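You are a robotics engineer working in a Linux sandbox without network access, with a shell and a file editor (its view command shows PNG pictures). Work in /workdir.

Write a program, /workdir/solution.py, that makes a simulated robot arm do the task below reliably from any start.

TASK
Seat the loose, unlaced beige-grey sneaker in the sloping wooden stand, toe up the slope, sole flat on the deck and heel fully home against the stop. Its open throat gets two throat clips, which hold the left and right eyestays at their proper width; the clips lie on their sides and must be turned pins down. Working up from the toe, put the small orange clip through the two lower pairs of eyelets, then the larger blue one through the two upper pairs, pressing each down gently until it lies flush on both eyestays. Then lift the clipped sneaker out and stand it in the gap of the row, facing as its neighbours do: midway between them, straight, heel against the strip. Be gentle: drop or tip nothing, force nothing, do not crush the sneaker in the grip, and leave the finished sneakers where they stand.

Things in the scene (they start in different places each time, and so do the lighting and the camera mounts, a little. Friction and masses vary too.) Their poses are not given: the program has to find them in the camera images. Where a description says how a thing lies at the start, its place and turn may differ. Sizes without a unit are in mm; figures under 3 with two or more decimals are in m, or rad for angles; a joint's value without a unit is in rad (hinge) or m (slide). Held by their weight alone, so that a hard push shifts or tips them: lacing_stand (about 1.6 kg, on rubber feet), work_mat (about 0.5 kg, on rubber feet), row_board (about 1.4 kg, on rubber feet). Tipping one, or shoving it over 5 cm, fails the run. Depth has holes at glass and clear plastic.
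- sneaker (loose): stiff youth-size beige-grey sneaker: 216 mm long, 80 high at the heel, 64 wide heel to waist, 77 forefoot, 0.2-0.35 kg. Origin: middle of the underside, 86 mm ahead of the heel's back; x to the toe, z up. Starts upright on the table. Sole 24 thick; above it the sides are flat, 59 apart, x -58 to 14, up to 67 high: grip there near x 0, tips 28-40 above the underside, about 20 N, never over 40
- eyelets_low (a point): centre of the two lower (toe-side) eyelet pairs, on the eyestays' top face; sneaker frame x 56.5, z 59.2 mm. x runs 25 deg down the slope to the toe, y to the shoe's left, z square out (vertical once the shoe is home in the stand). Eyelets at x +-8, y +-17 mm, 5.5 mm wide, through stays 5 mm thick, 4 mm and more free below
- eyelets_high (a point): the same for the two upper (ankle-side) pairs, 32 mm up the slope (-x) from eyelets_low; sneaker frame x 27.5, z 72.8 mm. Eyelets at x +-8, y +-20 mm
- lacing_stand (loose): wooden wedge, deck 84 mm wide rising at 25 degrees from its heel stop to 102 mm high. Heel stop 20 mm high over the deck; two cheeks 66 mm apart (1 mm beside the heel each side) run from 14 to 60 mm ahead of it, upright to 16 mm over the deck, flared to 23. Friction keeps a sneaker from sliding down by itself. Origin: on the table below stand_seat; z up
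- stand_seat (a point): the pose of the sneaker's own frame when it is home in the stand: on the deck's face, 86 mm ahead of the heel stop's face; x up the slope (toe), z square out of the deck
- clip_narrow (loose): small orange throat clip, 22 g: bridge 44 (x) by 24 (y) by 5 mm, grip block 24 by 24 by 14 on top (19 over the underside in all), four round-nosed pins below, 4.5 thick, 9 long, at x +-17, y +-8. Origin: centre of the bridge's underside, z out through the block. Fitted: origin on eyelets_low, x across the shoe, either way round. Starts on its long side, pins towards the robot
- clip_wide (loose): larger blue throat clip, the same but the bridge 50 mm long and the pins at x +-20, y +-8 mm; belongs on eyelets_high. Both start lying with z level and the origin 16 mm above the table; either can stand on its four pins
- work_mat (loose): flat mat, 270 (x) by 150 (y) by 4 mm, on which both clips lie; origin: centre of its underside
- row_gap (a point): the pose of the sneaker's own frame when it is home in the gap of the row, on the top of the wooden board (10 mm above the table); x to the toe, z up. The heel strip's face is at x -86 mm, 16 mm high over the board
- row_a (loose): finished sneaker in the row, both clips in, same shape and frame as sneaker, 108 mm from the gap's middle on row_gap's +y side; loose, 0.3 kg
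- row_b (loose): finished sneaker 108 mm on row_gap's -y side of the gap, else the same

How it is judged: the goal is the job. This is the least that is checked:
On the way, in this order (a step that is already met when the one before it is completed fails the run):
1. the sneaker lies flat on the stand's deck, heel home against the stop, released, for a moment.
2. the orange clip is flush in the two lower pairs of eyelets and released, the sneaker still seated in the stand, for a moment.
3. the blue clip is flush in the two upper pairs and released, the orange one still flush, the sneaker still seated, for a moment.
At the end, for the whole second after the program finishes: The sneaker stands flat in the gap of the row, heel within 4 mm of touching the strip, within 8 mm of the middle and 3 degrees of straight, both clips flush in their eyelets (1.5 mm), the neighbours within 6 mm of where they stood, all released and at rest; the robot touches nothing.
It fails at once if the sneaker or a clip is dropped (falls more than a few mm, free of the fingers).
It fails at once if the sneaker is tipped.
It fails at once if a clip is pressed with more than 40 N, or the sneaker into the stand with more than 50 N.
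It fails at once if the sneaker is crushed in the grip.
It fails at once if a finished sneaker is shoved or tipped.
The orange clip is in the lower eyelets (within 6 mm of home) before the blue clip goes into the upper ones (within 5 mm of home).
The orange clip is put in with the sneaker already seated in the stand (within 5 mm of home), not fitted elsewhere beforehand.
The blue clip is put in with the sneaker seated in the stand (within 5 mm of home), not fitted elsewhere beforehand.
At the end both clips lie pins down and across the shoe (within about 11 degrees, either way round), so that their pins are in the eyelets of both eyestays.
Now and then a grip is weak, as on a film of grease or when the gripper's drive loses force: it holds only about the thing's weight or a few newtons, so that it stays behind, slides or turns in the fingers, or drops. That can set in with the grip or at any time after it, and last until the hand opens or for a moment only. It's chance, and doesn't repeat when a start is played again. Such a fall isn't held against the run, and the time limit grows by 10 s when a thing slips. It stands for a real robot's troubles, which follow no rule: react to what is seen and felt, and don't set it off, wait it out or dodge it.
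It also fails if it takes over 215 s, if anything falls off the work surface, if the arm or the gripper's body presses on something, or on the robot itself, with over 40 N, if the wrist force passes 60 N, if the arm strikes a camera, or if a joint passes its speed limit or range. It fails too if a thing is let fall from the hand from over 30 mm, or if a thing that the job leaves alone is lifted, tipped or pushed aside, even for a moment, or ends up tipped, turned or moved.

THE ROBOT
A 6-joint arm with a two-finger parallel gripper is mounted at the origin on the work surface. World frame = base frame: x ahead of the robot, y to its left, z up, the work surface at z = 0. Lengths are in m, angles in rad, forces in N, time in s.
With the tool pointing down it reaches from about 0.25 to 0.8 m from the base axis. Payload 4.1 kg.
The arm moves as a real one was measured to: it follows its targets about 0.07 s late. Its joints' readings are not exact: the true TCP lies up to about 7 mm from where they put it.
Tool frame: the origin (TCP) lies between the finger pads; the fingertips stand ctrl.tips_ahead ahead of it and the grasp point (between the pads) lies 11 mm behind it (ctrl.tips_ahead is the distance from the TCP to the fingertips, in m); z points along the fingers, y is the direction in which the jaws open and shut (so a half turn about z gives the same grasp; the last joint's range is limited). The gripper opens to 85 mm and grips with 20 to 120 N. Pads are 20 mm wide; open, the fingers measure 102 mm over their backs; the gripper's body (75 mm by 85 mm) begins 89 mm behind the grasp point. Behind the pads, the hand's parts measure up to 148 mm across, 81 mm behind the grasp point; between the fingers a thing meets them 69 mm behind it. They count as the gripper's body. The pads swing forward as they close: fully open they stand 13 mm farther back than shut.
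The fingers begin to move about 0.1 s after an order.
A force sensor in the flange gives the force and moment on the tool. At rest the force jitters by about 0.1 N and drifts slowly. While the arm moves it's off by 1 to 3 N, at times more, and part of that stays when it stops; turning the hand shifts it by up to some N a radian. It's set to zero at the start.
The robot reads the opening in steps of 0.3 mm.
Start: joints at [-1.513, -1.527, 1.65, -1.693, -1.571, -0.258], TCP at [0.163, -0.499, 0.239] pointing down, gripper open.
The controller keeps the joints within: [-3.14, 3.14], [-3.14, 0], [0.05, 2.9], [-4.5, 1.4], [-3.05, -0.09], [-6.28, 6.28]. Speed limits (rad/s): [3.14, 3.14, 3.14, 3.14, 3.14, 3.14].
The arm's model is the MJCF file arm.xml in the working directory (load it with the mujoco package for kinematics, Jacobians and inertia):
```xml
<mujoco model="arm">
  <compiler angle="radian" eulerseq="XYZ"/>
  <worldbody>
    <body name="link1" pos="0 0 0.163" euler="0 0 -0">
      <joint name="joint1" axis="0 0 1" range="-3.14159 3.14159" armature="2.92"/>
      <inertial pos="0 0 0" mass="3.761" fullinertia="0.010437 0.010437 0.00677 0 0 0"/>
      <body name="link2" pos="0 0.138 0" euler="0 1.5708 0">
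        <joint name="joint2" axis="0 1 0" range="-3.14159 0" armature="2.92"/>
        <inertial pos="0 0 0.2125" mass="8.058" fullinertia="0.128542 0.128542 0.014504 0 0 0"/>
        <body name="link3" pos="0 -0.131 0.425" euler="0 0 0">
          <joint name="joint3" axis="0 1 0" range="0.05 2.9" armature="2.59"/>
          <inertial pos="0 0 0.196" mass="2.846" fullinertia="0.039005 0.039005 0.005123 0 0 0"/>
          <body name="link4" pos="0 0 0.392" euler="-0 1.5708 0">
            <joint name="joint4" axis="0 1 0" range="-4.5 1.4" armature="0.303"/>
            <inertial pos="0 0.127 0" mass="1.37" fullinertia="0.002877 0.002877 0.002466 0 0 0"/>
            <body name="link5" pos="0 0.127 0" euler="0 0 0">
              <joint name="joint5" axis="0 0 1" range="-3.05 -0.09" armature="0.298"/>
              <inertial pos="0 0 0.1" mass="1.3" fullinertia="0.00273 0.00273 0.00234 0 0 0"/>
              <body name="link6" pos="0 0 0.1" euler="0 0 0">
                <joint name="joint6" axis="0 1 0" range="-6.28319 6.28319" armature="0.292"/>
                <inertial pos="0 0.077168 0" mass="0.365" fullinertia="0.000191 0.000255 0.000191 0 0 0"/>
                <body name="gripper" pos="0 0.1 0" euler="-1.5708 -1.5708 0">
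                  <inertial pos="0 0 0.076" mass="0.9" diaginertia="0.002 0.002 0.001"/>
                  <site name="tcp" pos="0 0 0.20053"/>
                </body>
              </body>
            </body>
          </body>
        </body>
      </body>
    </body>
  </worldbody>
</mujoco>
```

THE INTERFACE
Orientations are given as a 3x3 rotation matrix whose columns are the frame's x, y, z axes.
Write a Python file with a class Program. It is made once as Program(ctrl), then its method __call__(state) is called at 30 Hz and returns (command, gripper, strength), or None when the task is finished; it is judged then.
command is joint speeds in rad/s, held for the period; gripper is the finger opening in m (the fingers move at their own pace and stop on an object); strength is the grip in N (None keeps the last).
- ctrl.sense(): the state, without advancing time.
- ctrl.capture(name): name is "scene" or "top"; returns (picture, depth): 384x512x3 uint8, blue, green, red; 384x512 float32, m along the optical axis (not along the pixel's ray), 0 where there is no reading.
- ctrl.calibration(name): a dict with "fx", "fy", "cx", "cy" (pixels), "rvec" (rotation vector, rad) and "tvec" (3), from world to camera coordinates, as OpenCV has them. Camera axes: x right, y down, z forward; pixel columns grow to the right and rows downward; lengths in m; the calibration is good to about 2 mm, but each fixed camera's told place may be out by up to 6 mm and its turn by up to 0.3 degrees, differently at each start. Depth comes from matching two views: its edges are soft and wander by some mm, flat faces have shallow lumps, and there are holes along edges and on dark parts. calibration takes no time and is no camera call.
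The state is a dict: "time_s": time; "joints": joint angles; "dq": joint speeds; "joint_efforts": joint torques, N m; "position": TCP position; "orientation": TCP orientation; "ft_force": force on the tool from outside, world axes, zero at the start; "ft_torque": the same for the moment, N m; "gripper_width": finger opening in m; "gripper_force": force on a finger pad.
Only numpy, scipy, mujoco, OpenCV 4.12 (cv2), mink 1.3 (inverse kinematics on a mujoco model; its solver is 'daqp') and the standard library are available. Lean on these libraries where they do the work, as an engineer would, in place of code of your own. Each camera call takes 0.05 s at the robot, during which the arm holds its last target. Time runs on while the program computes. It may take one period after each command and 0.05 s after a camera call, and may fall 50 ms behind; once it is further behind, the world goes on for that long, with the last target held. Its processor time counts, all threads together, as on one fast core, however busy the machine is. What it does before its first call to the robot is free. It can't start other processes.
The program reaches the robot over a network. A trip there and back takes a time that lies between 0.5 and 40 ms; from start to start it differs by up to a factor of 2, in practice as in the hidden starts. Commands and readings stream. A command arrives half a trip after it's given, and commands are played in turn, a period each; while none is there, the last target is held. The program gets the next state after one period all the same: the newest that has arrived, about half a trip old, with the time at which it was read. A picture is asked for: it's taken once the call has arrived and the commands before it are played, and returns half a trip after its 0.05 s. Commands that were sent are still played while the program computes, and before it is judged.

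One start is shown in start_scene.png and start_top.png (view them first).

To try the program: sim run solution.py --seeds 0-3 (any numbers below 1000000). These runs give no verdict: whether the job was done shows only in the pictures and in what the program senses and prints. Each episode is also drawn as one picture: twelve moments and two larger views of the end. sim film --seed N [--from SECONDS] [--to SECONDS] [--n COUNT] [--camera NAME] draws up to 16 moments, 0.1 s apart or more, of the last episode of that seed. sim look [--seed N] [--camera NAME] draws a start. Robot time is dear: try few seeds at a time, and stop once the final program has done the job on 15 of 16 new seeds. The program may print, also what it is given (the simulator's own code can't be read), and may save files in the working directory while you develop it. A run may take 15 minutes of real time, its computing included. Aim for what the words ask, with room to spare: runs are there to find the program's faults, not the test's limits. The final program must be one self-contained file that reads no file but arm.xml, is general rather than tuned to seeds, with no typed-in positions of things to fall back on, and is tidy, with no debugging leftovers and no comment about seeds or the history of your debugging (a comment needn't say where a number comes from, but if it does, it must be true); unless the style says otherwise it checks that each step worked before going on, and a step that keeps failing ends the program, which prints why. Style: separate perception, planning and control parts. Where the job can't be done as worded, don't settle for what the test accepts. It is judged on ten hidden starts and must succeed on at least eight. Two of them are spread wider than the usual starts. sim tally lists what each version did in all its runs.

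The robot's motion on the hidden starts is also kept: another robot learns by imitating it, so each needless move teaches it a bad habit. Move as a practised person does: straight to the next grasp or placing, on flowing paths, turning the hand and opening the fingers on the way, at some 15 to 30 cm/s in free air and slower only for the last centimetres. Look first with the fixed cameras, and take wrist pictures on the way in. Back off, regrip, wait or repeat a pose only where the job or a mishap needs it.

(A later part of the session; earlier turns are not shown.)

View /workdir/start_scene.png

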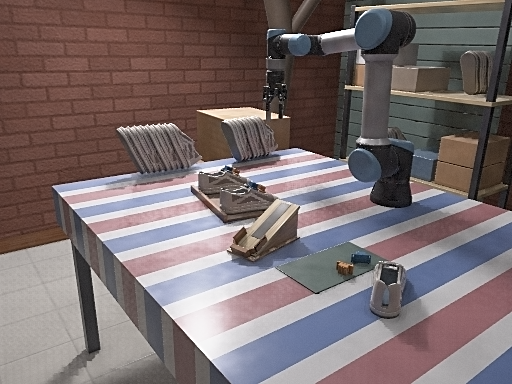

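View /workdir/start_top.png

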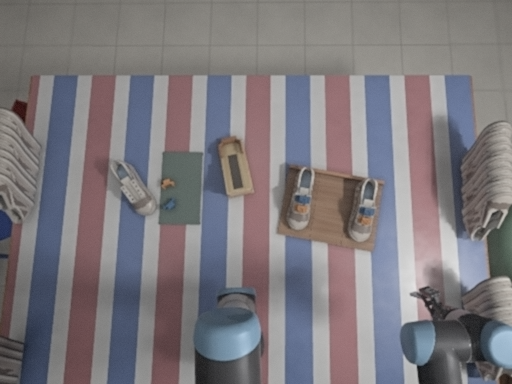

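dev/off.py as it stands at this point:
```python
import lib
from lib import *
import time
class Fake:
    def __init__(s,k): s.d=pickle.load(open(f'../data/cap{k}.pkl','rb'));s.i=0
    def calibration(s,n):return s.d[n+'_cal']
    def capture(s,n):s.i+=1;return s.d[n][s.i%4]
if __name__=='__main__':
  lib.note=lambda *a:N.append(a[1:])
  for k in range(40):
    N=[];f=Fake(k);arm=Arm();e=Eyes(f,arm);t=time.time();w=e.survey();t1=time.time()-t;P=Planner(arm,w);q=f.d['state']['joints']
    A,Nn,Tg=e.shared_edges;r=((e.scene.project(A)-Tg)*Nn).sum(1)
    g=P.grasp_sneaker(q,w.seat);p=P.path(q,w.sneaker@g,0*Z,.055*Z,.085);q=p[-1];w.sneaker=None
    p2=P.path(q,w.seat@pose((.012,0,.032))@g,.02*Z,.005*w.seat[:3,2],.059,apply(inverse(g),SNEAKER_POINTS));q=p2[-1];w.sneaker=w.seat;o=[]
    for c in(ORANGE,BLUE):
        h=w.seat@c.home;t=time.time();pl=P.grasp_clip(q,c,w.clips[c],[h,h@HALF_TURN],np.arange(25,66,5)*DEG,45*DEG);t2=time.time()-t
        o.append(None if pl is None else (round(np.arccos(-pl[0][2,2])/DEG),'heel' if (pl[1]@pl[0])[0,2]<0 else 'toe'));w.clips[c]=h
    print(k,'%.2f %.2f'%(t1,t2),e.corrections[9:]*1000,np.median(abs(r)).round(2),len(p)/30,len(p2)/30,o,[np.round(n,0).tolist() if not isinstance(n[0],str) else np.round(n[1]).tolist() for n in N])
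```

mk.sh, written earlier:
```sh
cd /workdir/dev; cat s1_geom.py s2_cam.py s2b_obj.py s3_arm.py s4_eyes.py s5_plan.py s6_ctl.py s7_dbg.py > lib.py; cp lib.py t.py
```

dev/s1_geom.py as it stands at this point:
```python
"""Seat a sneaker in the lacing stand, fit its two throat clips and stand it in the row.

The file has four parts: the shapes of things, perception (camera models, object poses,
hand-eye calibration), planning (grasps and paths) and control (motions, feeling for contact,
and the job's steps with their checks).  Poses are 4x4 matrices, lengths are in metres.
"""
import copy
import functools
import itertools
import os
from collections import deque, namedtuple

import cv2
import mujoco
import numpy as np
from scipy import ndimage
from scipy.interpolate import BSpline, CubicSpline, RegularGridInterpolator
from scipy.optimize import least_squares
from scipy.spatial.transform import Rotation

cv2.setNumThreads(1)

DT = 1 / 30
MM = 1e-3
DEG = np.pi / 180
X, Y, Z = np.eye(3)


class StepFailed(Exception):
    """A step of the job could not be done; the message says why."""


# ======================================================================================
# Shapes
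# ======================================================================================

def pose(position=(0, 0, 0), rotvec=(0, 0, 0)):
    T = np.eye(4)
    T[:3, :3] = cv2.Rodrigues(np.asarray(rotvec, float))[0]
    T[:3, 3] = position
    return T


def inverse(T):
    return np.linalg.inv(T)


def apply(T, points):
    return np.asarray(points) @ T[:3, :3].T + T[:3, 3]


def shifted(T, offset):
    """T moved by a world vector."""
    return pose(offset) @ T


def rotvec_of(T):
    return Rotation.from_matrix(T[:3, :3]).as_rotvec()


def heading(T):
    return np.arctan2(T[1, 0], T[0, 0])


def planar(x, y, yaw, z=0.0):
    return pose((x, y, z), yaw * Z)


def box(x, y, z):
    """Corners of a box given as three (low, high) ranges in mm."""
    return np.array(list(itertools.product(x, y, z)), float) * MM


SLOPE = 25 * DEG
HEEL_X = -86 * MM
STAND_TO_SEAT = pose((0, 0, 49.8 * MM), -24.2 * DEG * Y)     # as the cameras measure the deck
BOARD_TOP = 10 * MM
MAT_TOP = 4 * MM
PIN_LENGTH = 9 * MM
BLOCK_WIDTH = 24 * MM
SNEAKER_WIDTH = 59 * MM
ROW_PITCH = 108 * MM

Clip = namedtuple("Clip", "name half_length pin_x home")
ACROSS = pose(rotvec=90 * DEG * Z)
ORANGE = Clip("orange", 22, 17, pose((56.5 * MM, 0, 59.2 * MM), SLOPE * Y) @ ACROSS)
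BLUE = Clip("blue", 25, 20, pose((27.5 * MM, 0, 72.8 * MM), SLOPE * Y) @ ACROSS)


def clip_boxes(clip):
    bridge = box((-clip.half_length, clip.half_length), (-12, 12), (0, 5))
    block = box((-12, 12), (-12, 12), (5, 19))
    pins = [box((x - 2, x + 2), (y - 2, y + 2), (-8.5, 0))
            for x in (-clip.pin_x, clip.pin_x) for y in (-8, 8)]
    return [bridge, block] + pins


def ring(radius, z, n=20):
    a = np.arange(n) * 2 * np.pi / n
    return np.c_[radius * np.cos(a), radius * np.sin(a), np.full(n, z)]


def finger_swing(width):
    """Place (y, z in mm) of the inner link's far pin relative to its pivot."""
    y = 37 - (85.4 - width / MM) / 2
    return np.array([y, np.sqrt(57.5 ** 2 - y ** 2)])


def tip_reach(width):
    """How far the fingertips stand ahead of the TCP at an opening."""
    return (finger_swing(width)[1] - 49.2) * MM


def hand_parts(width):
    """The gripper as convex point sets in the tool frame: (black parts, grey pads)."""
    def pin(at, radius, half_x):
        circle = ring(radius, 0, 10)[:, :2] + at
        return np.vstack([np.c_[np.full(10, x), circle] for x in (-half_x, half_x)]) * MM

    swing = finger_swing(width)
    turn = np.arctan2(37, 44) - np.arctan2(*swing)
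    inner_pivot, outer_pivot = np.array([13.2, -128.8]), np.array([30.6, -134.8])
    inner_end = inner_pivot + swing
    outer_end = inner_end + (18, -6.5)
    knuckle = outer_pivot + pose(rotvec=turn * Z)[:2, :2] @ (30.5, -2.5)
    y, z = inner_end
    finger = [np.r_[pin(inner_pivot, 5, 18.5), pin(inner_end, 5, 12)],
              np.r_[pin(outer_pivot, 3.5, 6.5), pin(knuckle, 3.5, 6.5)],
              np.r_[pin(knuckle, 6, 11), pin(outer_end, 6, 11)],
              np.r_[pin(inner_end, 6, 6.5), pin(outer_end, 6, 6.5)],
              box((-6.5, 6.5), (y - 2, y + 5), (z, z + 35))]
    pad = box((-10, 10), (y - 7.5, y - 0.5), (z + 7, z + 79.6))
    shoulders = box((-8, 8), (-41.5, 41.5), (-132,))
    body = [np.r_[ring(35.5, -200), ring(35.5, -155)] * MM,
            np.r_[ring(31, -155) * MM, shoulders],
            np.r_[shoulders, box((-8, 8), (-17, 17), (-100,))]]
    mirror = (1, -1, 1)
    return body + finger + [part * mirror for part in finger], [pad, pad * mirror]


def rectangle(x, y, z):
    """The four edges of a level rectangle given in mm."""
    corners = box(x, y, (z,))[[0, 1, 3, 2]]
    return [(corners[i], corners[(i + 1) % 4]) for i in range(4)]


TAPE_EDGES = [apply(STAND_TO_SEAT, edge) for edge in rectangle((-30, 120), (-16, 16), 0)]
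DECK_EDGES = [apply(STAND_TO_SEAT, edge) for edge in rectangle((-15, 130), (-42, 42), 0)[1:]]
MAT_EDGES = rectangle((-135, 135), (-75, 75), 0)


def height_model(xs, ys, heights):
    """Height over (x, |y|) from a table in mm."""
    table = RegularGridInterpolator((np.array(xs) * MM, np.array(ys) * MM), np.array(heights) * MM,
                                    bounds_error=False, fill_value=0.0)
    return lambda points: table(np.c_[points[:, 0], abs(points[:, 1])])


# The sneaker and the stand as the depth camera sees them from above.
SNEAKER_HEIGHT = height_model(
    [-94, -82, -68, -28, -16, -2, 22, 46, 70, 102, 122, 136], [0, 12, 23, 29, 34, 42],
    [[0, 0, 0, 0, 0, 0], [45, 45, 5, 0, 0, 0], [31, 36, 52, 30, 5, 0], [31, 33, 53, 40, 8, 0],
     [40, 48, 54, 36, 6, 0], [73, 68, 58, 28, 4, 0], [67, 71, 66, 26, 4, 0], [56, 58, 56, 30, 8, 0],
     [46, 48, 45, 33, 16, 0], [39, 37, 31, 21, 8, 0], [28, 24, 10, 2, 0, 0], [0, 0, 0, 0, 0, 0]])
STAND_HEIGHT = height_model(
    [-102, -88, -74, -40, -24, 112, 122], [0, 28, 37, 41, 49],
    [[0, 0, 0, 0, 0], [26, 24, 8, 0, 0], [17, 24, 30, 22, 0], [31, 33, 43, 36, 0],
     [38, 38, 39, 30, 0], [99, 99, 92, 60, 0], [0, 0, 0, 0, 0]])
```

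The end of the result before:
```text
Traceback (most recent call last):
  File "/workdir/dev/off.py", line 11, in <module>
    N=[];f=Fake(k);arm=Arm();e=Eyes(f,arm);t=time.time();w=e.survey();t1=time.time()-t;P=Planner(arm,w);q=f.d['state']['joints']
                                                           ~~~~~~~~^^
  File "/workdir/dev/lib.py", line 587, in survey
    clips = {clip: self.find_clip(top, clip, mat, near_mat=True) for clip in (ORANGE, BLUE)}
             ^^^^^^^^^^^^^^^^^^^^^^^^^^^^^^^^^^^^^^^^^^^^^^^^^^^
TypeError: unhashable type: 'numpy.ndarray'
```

```bash
cd /workdir/dev; python - <<'E'
s=open('s1_geom.py').read()
s=s.replace('''Clip = namedtuple("Clip", "name half_length pin_x home")
''','''
@dataclass(eq=False)
class Clip:
    name: str
    half_length: float      # mm
    pin_x: float            # mm
    home: np.ndarray        # its fitted pose in the sneaker's frame


''').replace("namedtuple\n\nimport cv2","namedtuple\nfrom dataclasses import dataclass\n\nimport cv2")
open('s1_geom.py','w').write(s)
E
sh mk.sh; python off.py
```

```text
0 0.27 0.03 [ 4.23  1.2   0.59 -0.87  0.48 -3.  ] 0.25 4.433333333333334 2.3333333333333335 [(40, 'heel'), (35, 'heel')] [[110.0, 216.0], [61.0, 140.0], [11.0, 0.0], [5.0, 0.0]]
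1 0.25 0.03 [-3.83 -0.51  0.8  -0.7   0.76 -2.67] 0.2 4.633333333333334 2.8 [(55, 'heel'), (45, 'heel')] [[124.0, 230.0], [87.0, 208.0], [13.0, 0.0], [7.0, 0.0]]
2 0.21 0.05 [ 0.69 -3.05  0.75 -0.81  0.61 -0.99] 0.2 4.6 2.1666666666666665 [(50, 'heel'), (45, 'heel')] [[122.0, 241.0], [65.0, 169.0], [10.0, 0.0], [3.0, 0.0]]
3 0.25 0.03 [ 6.59  2.62  0.03 -0.28 -0.07 -1.82] 0.18 4.833333333333333 2.9 [(45, 'heel'), (45, 'heel')] [[255.0, 379.0], [71.0, 162.0], [10.0, 0.0], [7.0, 0.0]]
4 0.27 0.03 [ 5.09 -0.52  0.52 -0.79  0.49  1.54] 0.21 4.4 2.3666666666666667 [(65, 'heel'), (45, 'heel')] [[691.0, 760.0], [67.0, 172.0], [11.0, 0.0], [11.0, 0.0]]
5 0.24 0.03 [-0.56 -0.97  0.31 -0.37  0.35 -3.78] 0.24 4.7 2.3666666666666667 [(60, 'heel'), (45, 'heel')] [[211.0, 320.0], [70.0, 155.0], [12.0, 0.0], [20.0, 0.0]]
6 0.23 0.03 [-2.01 -1.59  0.73 -0.77  0.65  0.77] 0.18 4.5 2.1 [(45, 'heel'), (45, 'heel')] [[129.0, 237.0], [51.0, 155.0], [12.0, 0.0], [3.0, 0.0]]
7 0.25 0.03 [-0.89  4.15  0.13 -0.26  0.38 -5.16] 0.22 4.5 2.566666666666667 [(40, 'heel'), (45, 'toe')] [[242.0, 342.0], [57.0, 135.0], [12.0, 0.0], [6.0, 0.0]]
8 0.23 0.03 [-1.43  1.2   0.42 -0.52  0.63  1.49] 0.15 4.8 2.533333333333333 [(45, 'heel'), (35, 'heel')] [[136.0, 250.0], [64.0, 171.0], [11.0, 0.0], [5.0, 0.0]]
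9 0.20 0.02 [ 9.17  4.03  0.42 -0.85  0.47 -0.87] 0.22 4.466666666666667 2.4 [(45, 'heel'), None] [[127.0, 236.0], [198.0, 300.0], [11.0, 0.0], [1.0, 0.0]]
10 0.26 0.03 [-2.64  1.16  0.73 -0.69  0.89 -5.3 ] 0.23 4.466666666666667 2.6666666666666665 [(50, 'heel'), (50, 'heel')] [[136.0, 249.0], [247.0, 343.0], [13.0, 0.0], [5.0, 0.0]]
11 0.23 0.02 [ 3.94 -2.18  0.69 -0.94  0.53  1.64] 0.16 4.666666666666667 2.3666666666666667 [(45, 'heel'), (50, 'heel')] [[101.0, 209.0], [67.0, 150.0], [10.0, 0.0], [2.0, 0.0]]
12 0.23 0.03 [ 3.33  9.39  0.57 -0.51  0.43 -0.28] 0.16 4.6 2.566666666666667 [(55, 'toe'), (45, 'toe')] [[133.0, 262.0], [160.0, 259.0], [11.0, 0.0], [14.0, 0.0]]
13 0.28 0.03 [ 8.89  3.56  0.71 -1.15  0.72  3.08] 0.15 4.4 2.4 [(55, 'toe'), (35, 'heel')] [[247.0, 348.0], [200.0, 284.0], [10.0, 0.0], [12.0, 0.0]]
14 0.24 0.02 [ 1.25  1.73  0.6  -0.59  0.82 -1.34] 0.12 4.6 2.7 [(45, 'heel'), (45, 'heel')] [[155.0, 273.0], [120.0, 219.0], [10.0, 0.0], [20.0, 0.0]]
15 0.25 0.03 [ 3.46  4.09  0.69 -0.75  0.92  3.07] 0.16 4.733333333333333 2.3666666666666667 [(55, 'heel'), (45, 'heel')] [[122.0, 232.0], [78.0, 126.0], [10.0, 0.0], [12.0, 0.0]]
16 0.22 0.03 [-3.06 -1.03  1.26 -1.19  1.27 -2.06] 0.14 4.566666666666666 2.566666666666667 [(40, 'heel'), (45, 'toe')] [[218.0, 357.0], [259.0, 330.0], [10.0, 0.0], [12.0, 0.0]]
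17 0.24 0.03 [ 3.45 -0.69  0.2  -0.68  0.28 -1.31] 0.24 4.533333333333333 2.3 [(30, 'heel'), (25, 'heel')] [[108.0, 230.0], [207.0, 292.0], [10.0, 0.0], [15.0, 0.0]]
18 0.23 0.03 [-2.29  3.35  0.75 -0.82  0.89 -1.24] 0.17 4.366666666666666 2.2666666666666666 [(65, 'toe'), (35, 'heel')] [[350.0, 434.0], [106.0, 191.0], [11.0, 0.0], [11.0, 0.0]]
19 0.21 0.03 [ 3.72  4.3  -0.25  0.27  0.06  0.94] 0.19 4.733333333333333 2.6 [(45, 'heel'), (40, 'heel')] [[121.0, 232.0], [60.0, 139.0], [10.0, 0.0], [11.0, 0.0]]
20 0.23 0.03 [ 3.53  2.37 -0.07  0.    0.18 -0.73] 0.18 4.466666666666667 2.5 [(60, 'toe'), (45, 'toe')] [[102.0, 202.0], [271.0, 347.0], [10.0, 0.0], [0.0, 0.0]]
21 0.24 0.03 [ 7.32  2.42  0.47 -0.96  0.35 -0.41] 0.3 4.5 2.466666666666667 [(45, 'heel'), (40, 'heel')] [[118.0, 236.0], [64.0, 147.0], [12.0, 0.0], [1.0, 0.0]]
22 0.20 0.03 [ 1.89 -4.35  0.84 -1.11  0.97 -0.97] 0.21 4.533333333333333 2.566666666666667 [(45, 'heel'), (45, 'heel')] [[255.0, 365.0], [233.0, 302.0], [11.0, 0.0], [7.0, 0.0]]
23 0.20 0.03 [ 6.16 -1.25  1.01 -1.25  0.92  1.77] 0.18 4.733333333333333 2.3666666666666667 [(55, 'heel'), (45, 'heel')] [[89.0, 196.0], [60.0, 140.0], [10.0, 0.0], [16.0, 0.0]]
24 0.24 0.02 [-0.31 -0.13  0.64 -0.79  0.67 -3.37] 0.21 4.4 2.3 [(45, 'heel'), None] [[138.0, 246.0], [74.0, 166.0], [11.0, 0.0], [8.0, 0.0]]
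25 0.22 0.02 [-0.89  3.16  0.78 -0.94  0.79 -0.02] 0.19 4.3 2.7666666666666666 [(45, 'heel'), (55, 'heel')] [[115.0, 231.0], [67.0, 146.0], [12.0, 0.0], [14.0, 0.0]]
26 0.23 0.01 [ 3.22  3.44  0.66 -0.82  0.59  0.07] 0.14 4.5 2.1333333333333333 [(45, 'heel'), None] [[116.0, 232.0], [53.0, 114.0], [11.0, 0.0], [12.0, 0.0]]
27 0.23 0.03 [ 4.5   5.47  0.62 -0.72  1.04  1.58] 0.18 4.733333333333333 2.8 [(45, 'heel'), (40, 'heel')] [[86.0, 198.0], [56.0, 122.0], [12.0, 0.0], [10.0, 0.0]]
28 0.25 0.03 [ 1.54  4.63  0.74 -0.83  0.78  0.38] 0.24 4.433333333333334 2.6333333333333333 [(45, 'heel'), (45, 'heel')] [[302.0, 445.0], [71.0, 144.0], [11.0, 0.0], [2.0, 0.0]]
29 0.23 0.03 [-1.45  0.71  0.61 -0.69  0.64 -1.17] 0.17 4.533333333333333 2.7333333333333334 [(45, 'heel'), (40, 'heel')] [[110.0, 227.0], [72.0, 149.0], [10.0, 0.0], [20.0, 0.0]]
30 0.24 0.03 [-2.65 -3.29  0.82 -0.91  1.13  0.93] 0.12 4.666666666666667 3.0 [(45, 'heel'), (40, 'heel')] [[91.0, 198.0], [274.0, 342.0], [12.0, 0.0], [13.0, 0.0]]
31 0.22 0.03 [ 1.36  2.68  0.87 -1.11  0.78 -1.86] 0.17 4.666666666666667 2.566666666666667 [(65, 'heel'), (45, 'heel')] [[234.0, 338.0], [90.0, 204.0], [13.0, 0.0], [7.0, 0.0]]
32 0.23 0.03 [ 4.81 -0.56  0.57 -0.91  0.51 -1.31] 0.21 4.466666666666667 2.5 [(45, 'heel'), (40, 'heel')] [[133.0, 260.0], [286.0, 388.0], [11.0, 0.0], [2.0, 0.0]]
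33 0.19 0.02 [ 4.81  4.66  0.73 -0.82  0.75  1.05] 0.27 4.466666666666667 2.1333333333333333 [(45, 'heel'), None] [[128.0, 245.0], [271.0, 370.0], [11.0, 0.0], [0.0, 0.0]]
34 0.19 0.02 [-2.27 -0.07  0.81 -1.12  0.91 -4.12] 0.21 4.5 2.4 [(45, 'heel'), (35, 'heel')] [[78.0, 161.0], [38.0, 85.0], [12.0, 0.0], [8.0, 0.0]]
35 0.22 0.03 [ 1.55  3.31  0.22 -0.18  0.33 -0.82] 0.34 4.666666666666667 2.6 [(45, 'heel'), (45, 'heel')] [[119.0, 245.0], [46.0, 114.0], [14.0, 0.0], [3.0, 0.0]]
36 0.22 0.03 [ 5.98 -3.15  0.76 -1.28  0.71  1.57] 0.29 4.433333333333334 2.3 [(50, 'heel'), (45, 'heel')] [[160.0, 269.0], [191.0, 282.0], [11.0, 0.0], [3.0, 0.0]]
37 0.24 0.01 [ 2.13 -3.68  0.64 -0.8   0.7   3.11] 0.2 4.466666666666667 2.0 [(65, 'toe'), None] [[421.0, 520.0], [50.0, 139.0], [11.0, 0.0], [14.0, 0.0]]
38 0.18 0.03 [ 5.    5.97  0.84 -0.98  1.23  1.22] 0.19 4.466666666666667 2.433333333333333 [(45, 'heel'), (45, 'heel')] [[116.0, 221.0], [37.0, 110.0], [10.0, 0.0], [13.0, 0.0]]
39 0.22 0.02 [-2.32 -0.22  0.99 -1.22  1.01 -0.45] 0.17 4.466666666666667 2.433333333333333 [(55, 'heel'), (45, 'heel')] [[162.0, 273.0], [67.0, 174.0], [11.0, 0.0], [5.0, 0.0]]
```

```bash
cd /workdir/dev; cat > a.py <<'E'
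from off import *
lib.note=lambda *a:0
F=[Fake(k) for k in range(0,40,2)];arm=Arm()
for z,sl in[(49.8,24.2),(48.8,24.2),(47.8,24.2),(46.8,24.2),(47.8,24.6),(47.,25),(48.4,23.8)]:
    S=pose((0,0,z*MM),-sl*DEG*Y);lib.STAND_TO_SEAT=S
    lib.TAPE_EDGES=[apply(S,e) for e in rectangle((-30,120),(-16,16),0)];lib.DECK_EDGES=[apply(S,e) for e in rectangle((-15,130),(-42,42),0)[1:]]
    C=[];R=[];D=[];G={}
    for f in F:
        e=Eyes(f,arm);w=e.survey();A,Nn,Tg=e.shared_edges;r=((e.scene.project(A)-Tg)*Nn).sum(1);C.append(e.corrections[9:]*1000);R.append(np.log1p((r/.3)**2).mean())
        T=w.clips[ORANGE];v=ClipView(e.scene,e.background['scene'],ORANGE,T);x,c=refine(lambda x:v.errors(shifted(T,x[0]*np.array([-.66,.75,0])+x[1]*Z)),np.array([MM,MM]));D.append(x*1000)
        s,_=fit_edges(e.scene,e.background['scene'],w.seat@inverse(S),lib.TAPE_EDGES+lib.DECK_EDGES,(1.5,)),0;D[-1]=np.r_[D[-1],((heading(s)-heading(w.seat))/DEG+180)%360-180 if s is not None else 0]
    print(z,sl,np.mean(C,0),np.mean(R).round(3),np.median(D,0),np.std(D,0))
E
python a.py
```

```text
49.8 24.2 [ 1.19  0.84  0.68 -0.81  0.74 -0.84] 0.561 [ 0.61  0.2  -0.08] [0.82 0.85 0.31]
48.8 24.2 [ 0.11 -0.1   0.36 -0.34  0.56 -0.85] 0.606 [ 0.72  0.02 -0.2 ] [0.78 0.98 0.33]
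47.8 24.2 [-0.96 -0.94  0.04  0.12  0.33 -0.8 ] 0.64 [ 0.63 -0.01 -0.05] [0.8  0.67 0.34]
46.8 24.2 [-2.08 -1.63 -0.27  0.58  0.13 -0.67] 0.732 [ 0.69 -0.01 -0.07] [0.81 0.59 0.36]
47.8 24.6 [-0.53 -0.36  0.19 -0.08  0.46 -0.78] 0.61 [ 0.92  0.04 -0.43] [0.8  0.9  0.33]
47.0 25 [-0.8  -0.5   0.09  0.08  0.45 -0.73] 0.69 [ 0.95 -0.   -0.85] [0.8  0.87 0.34]
48.4 23.8 [-0.73 -0.6   0.12  0.01  0.35 -0.63] 0.608 [ 0.67 -0.    0.29] [0.79 0.79 0.37]
```

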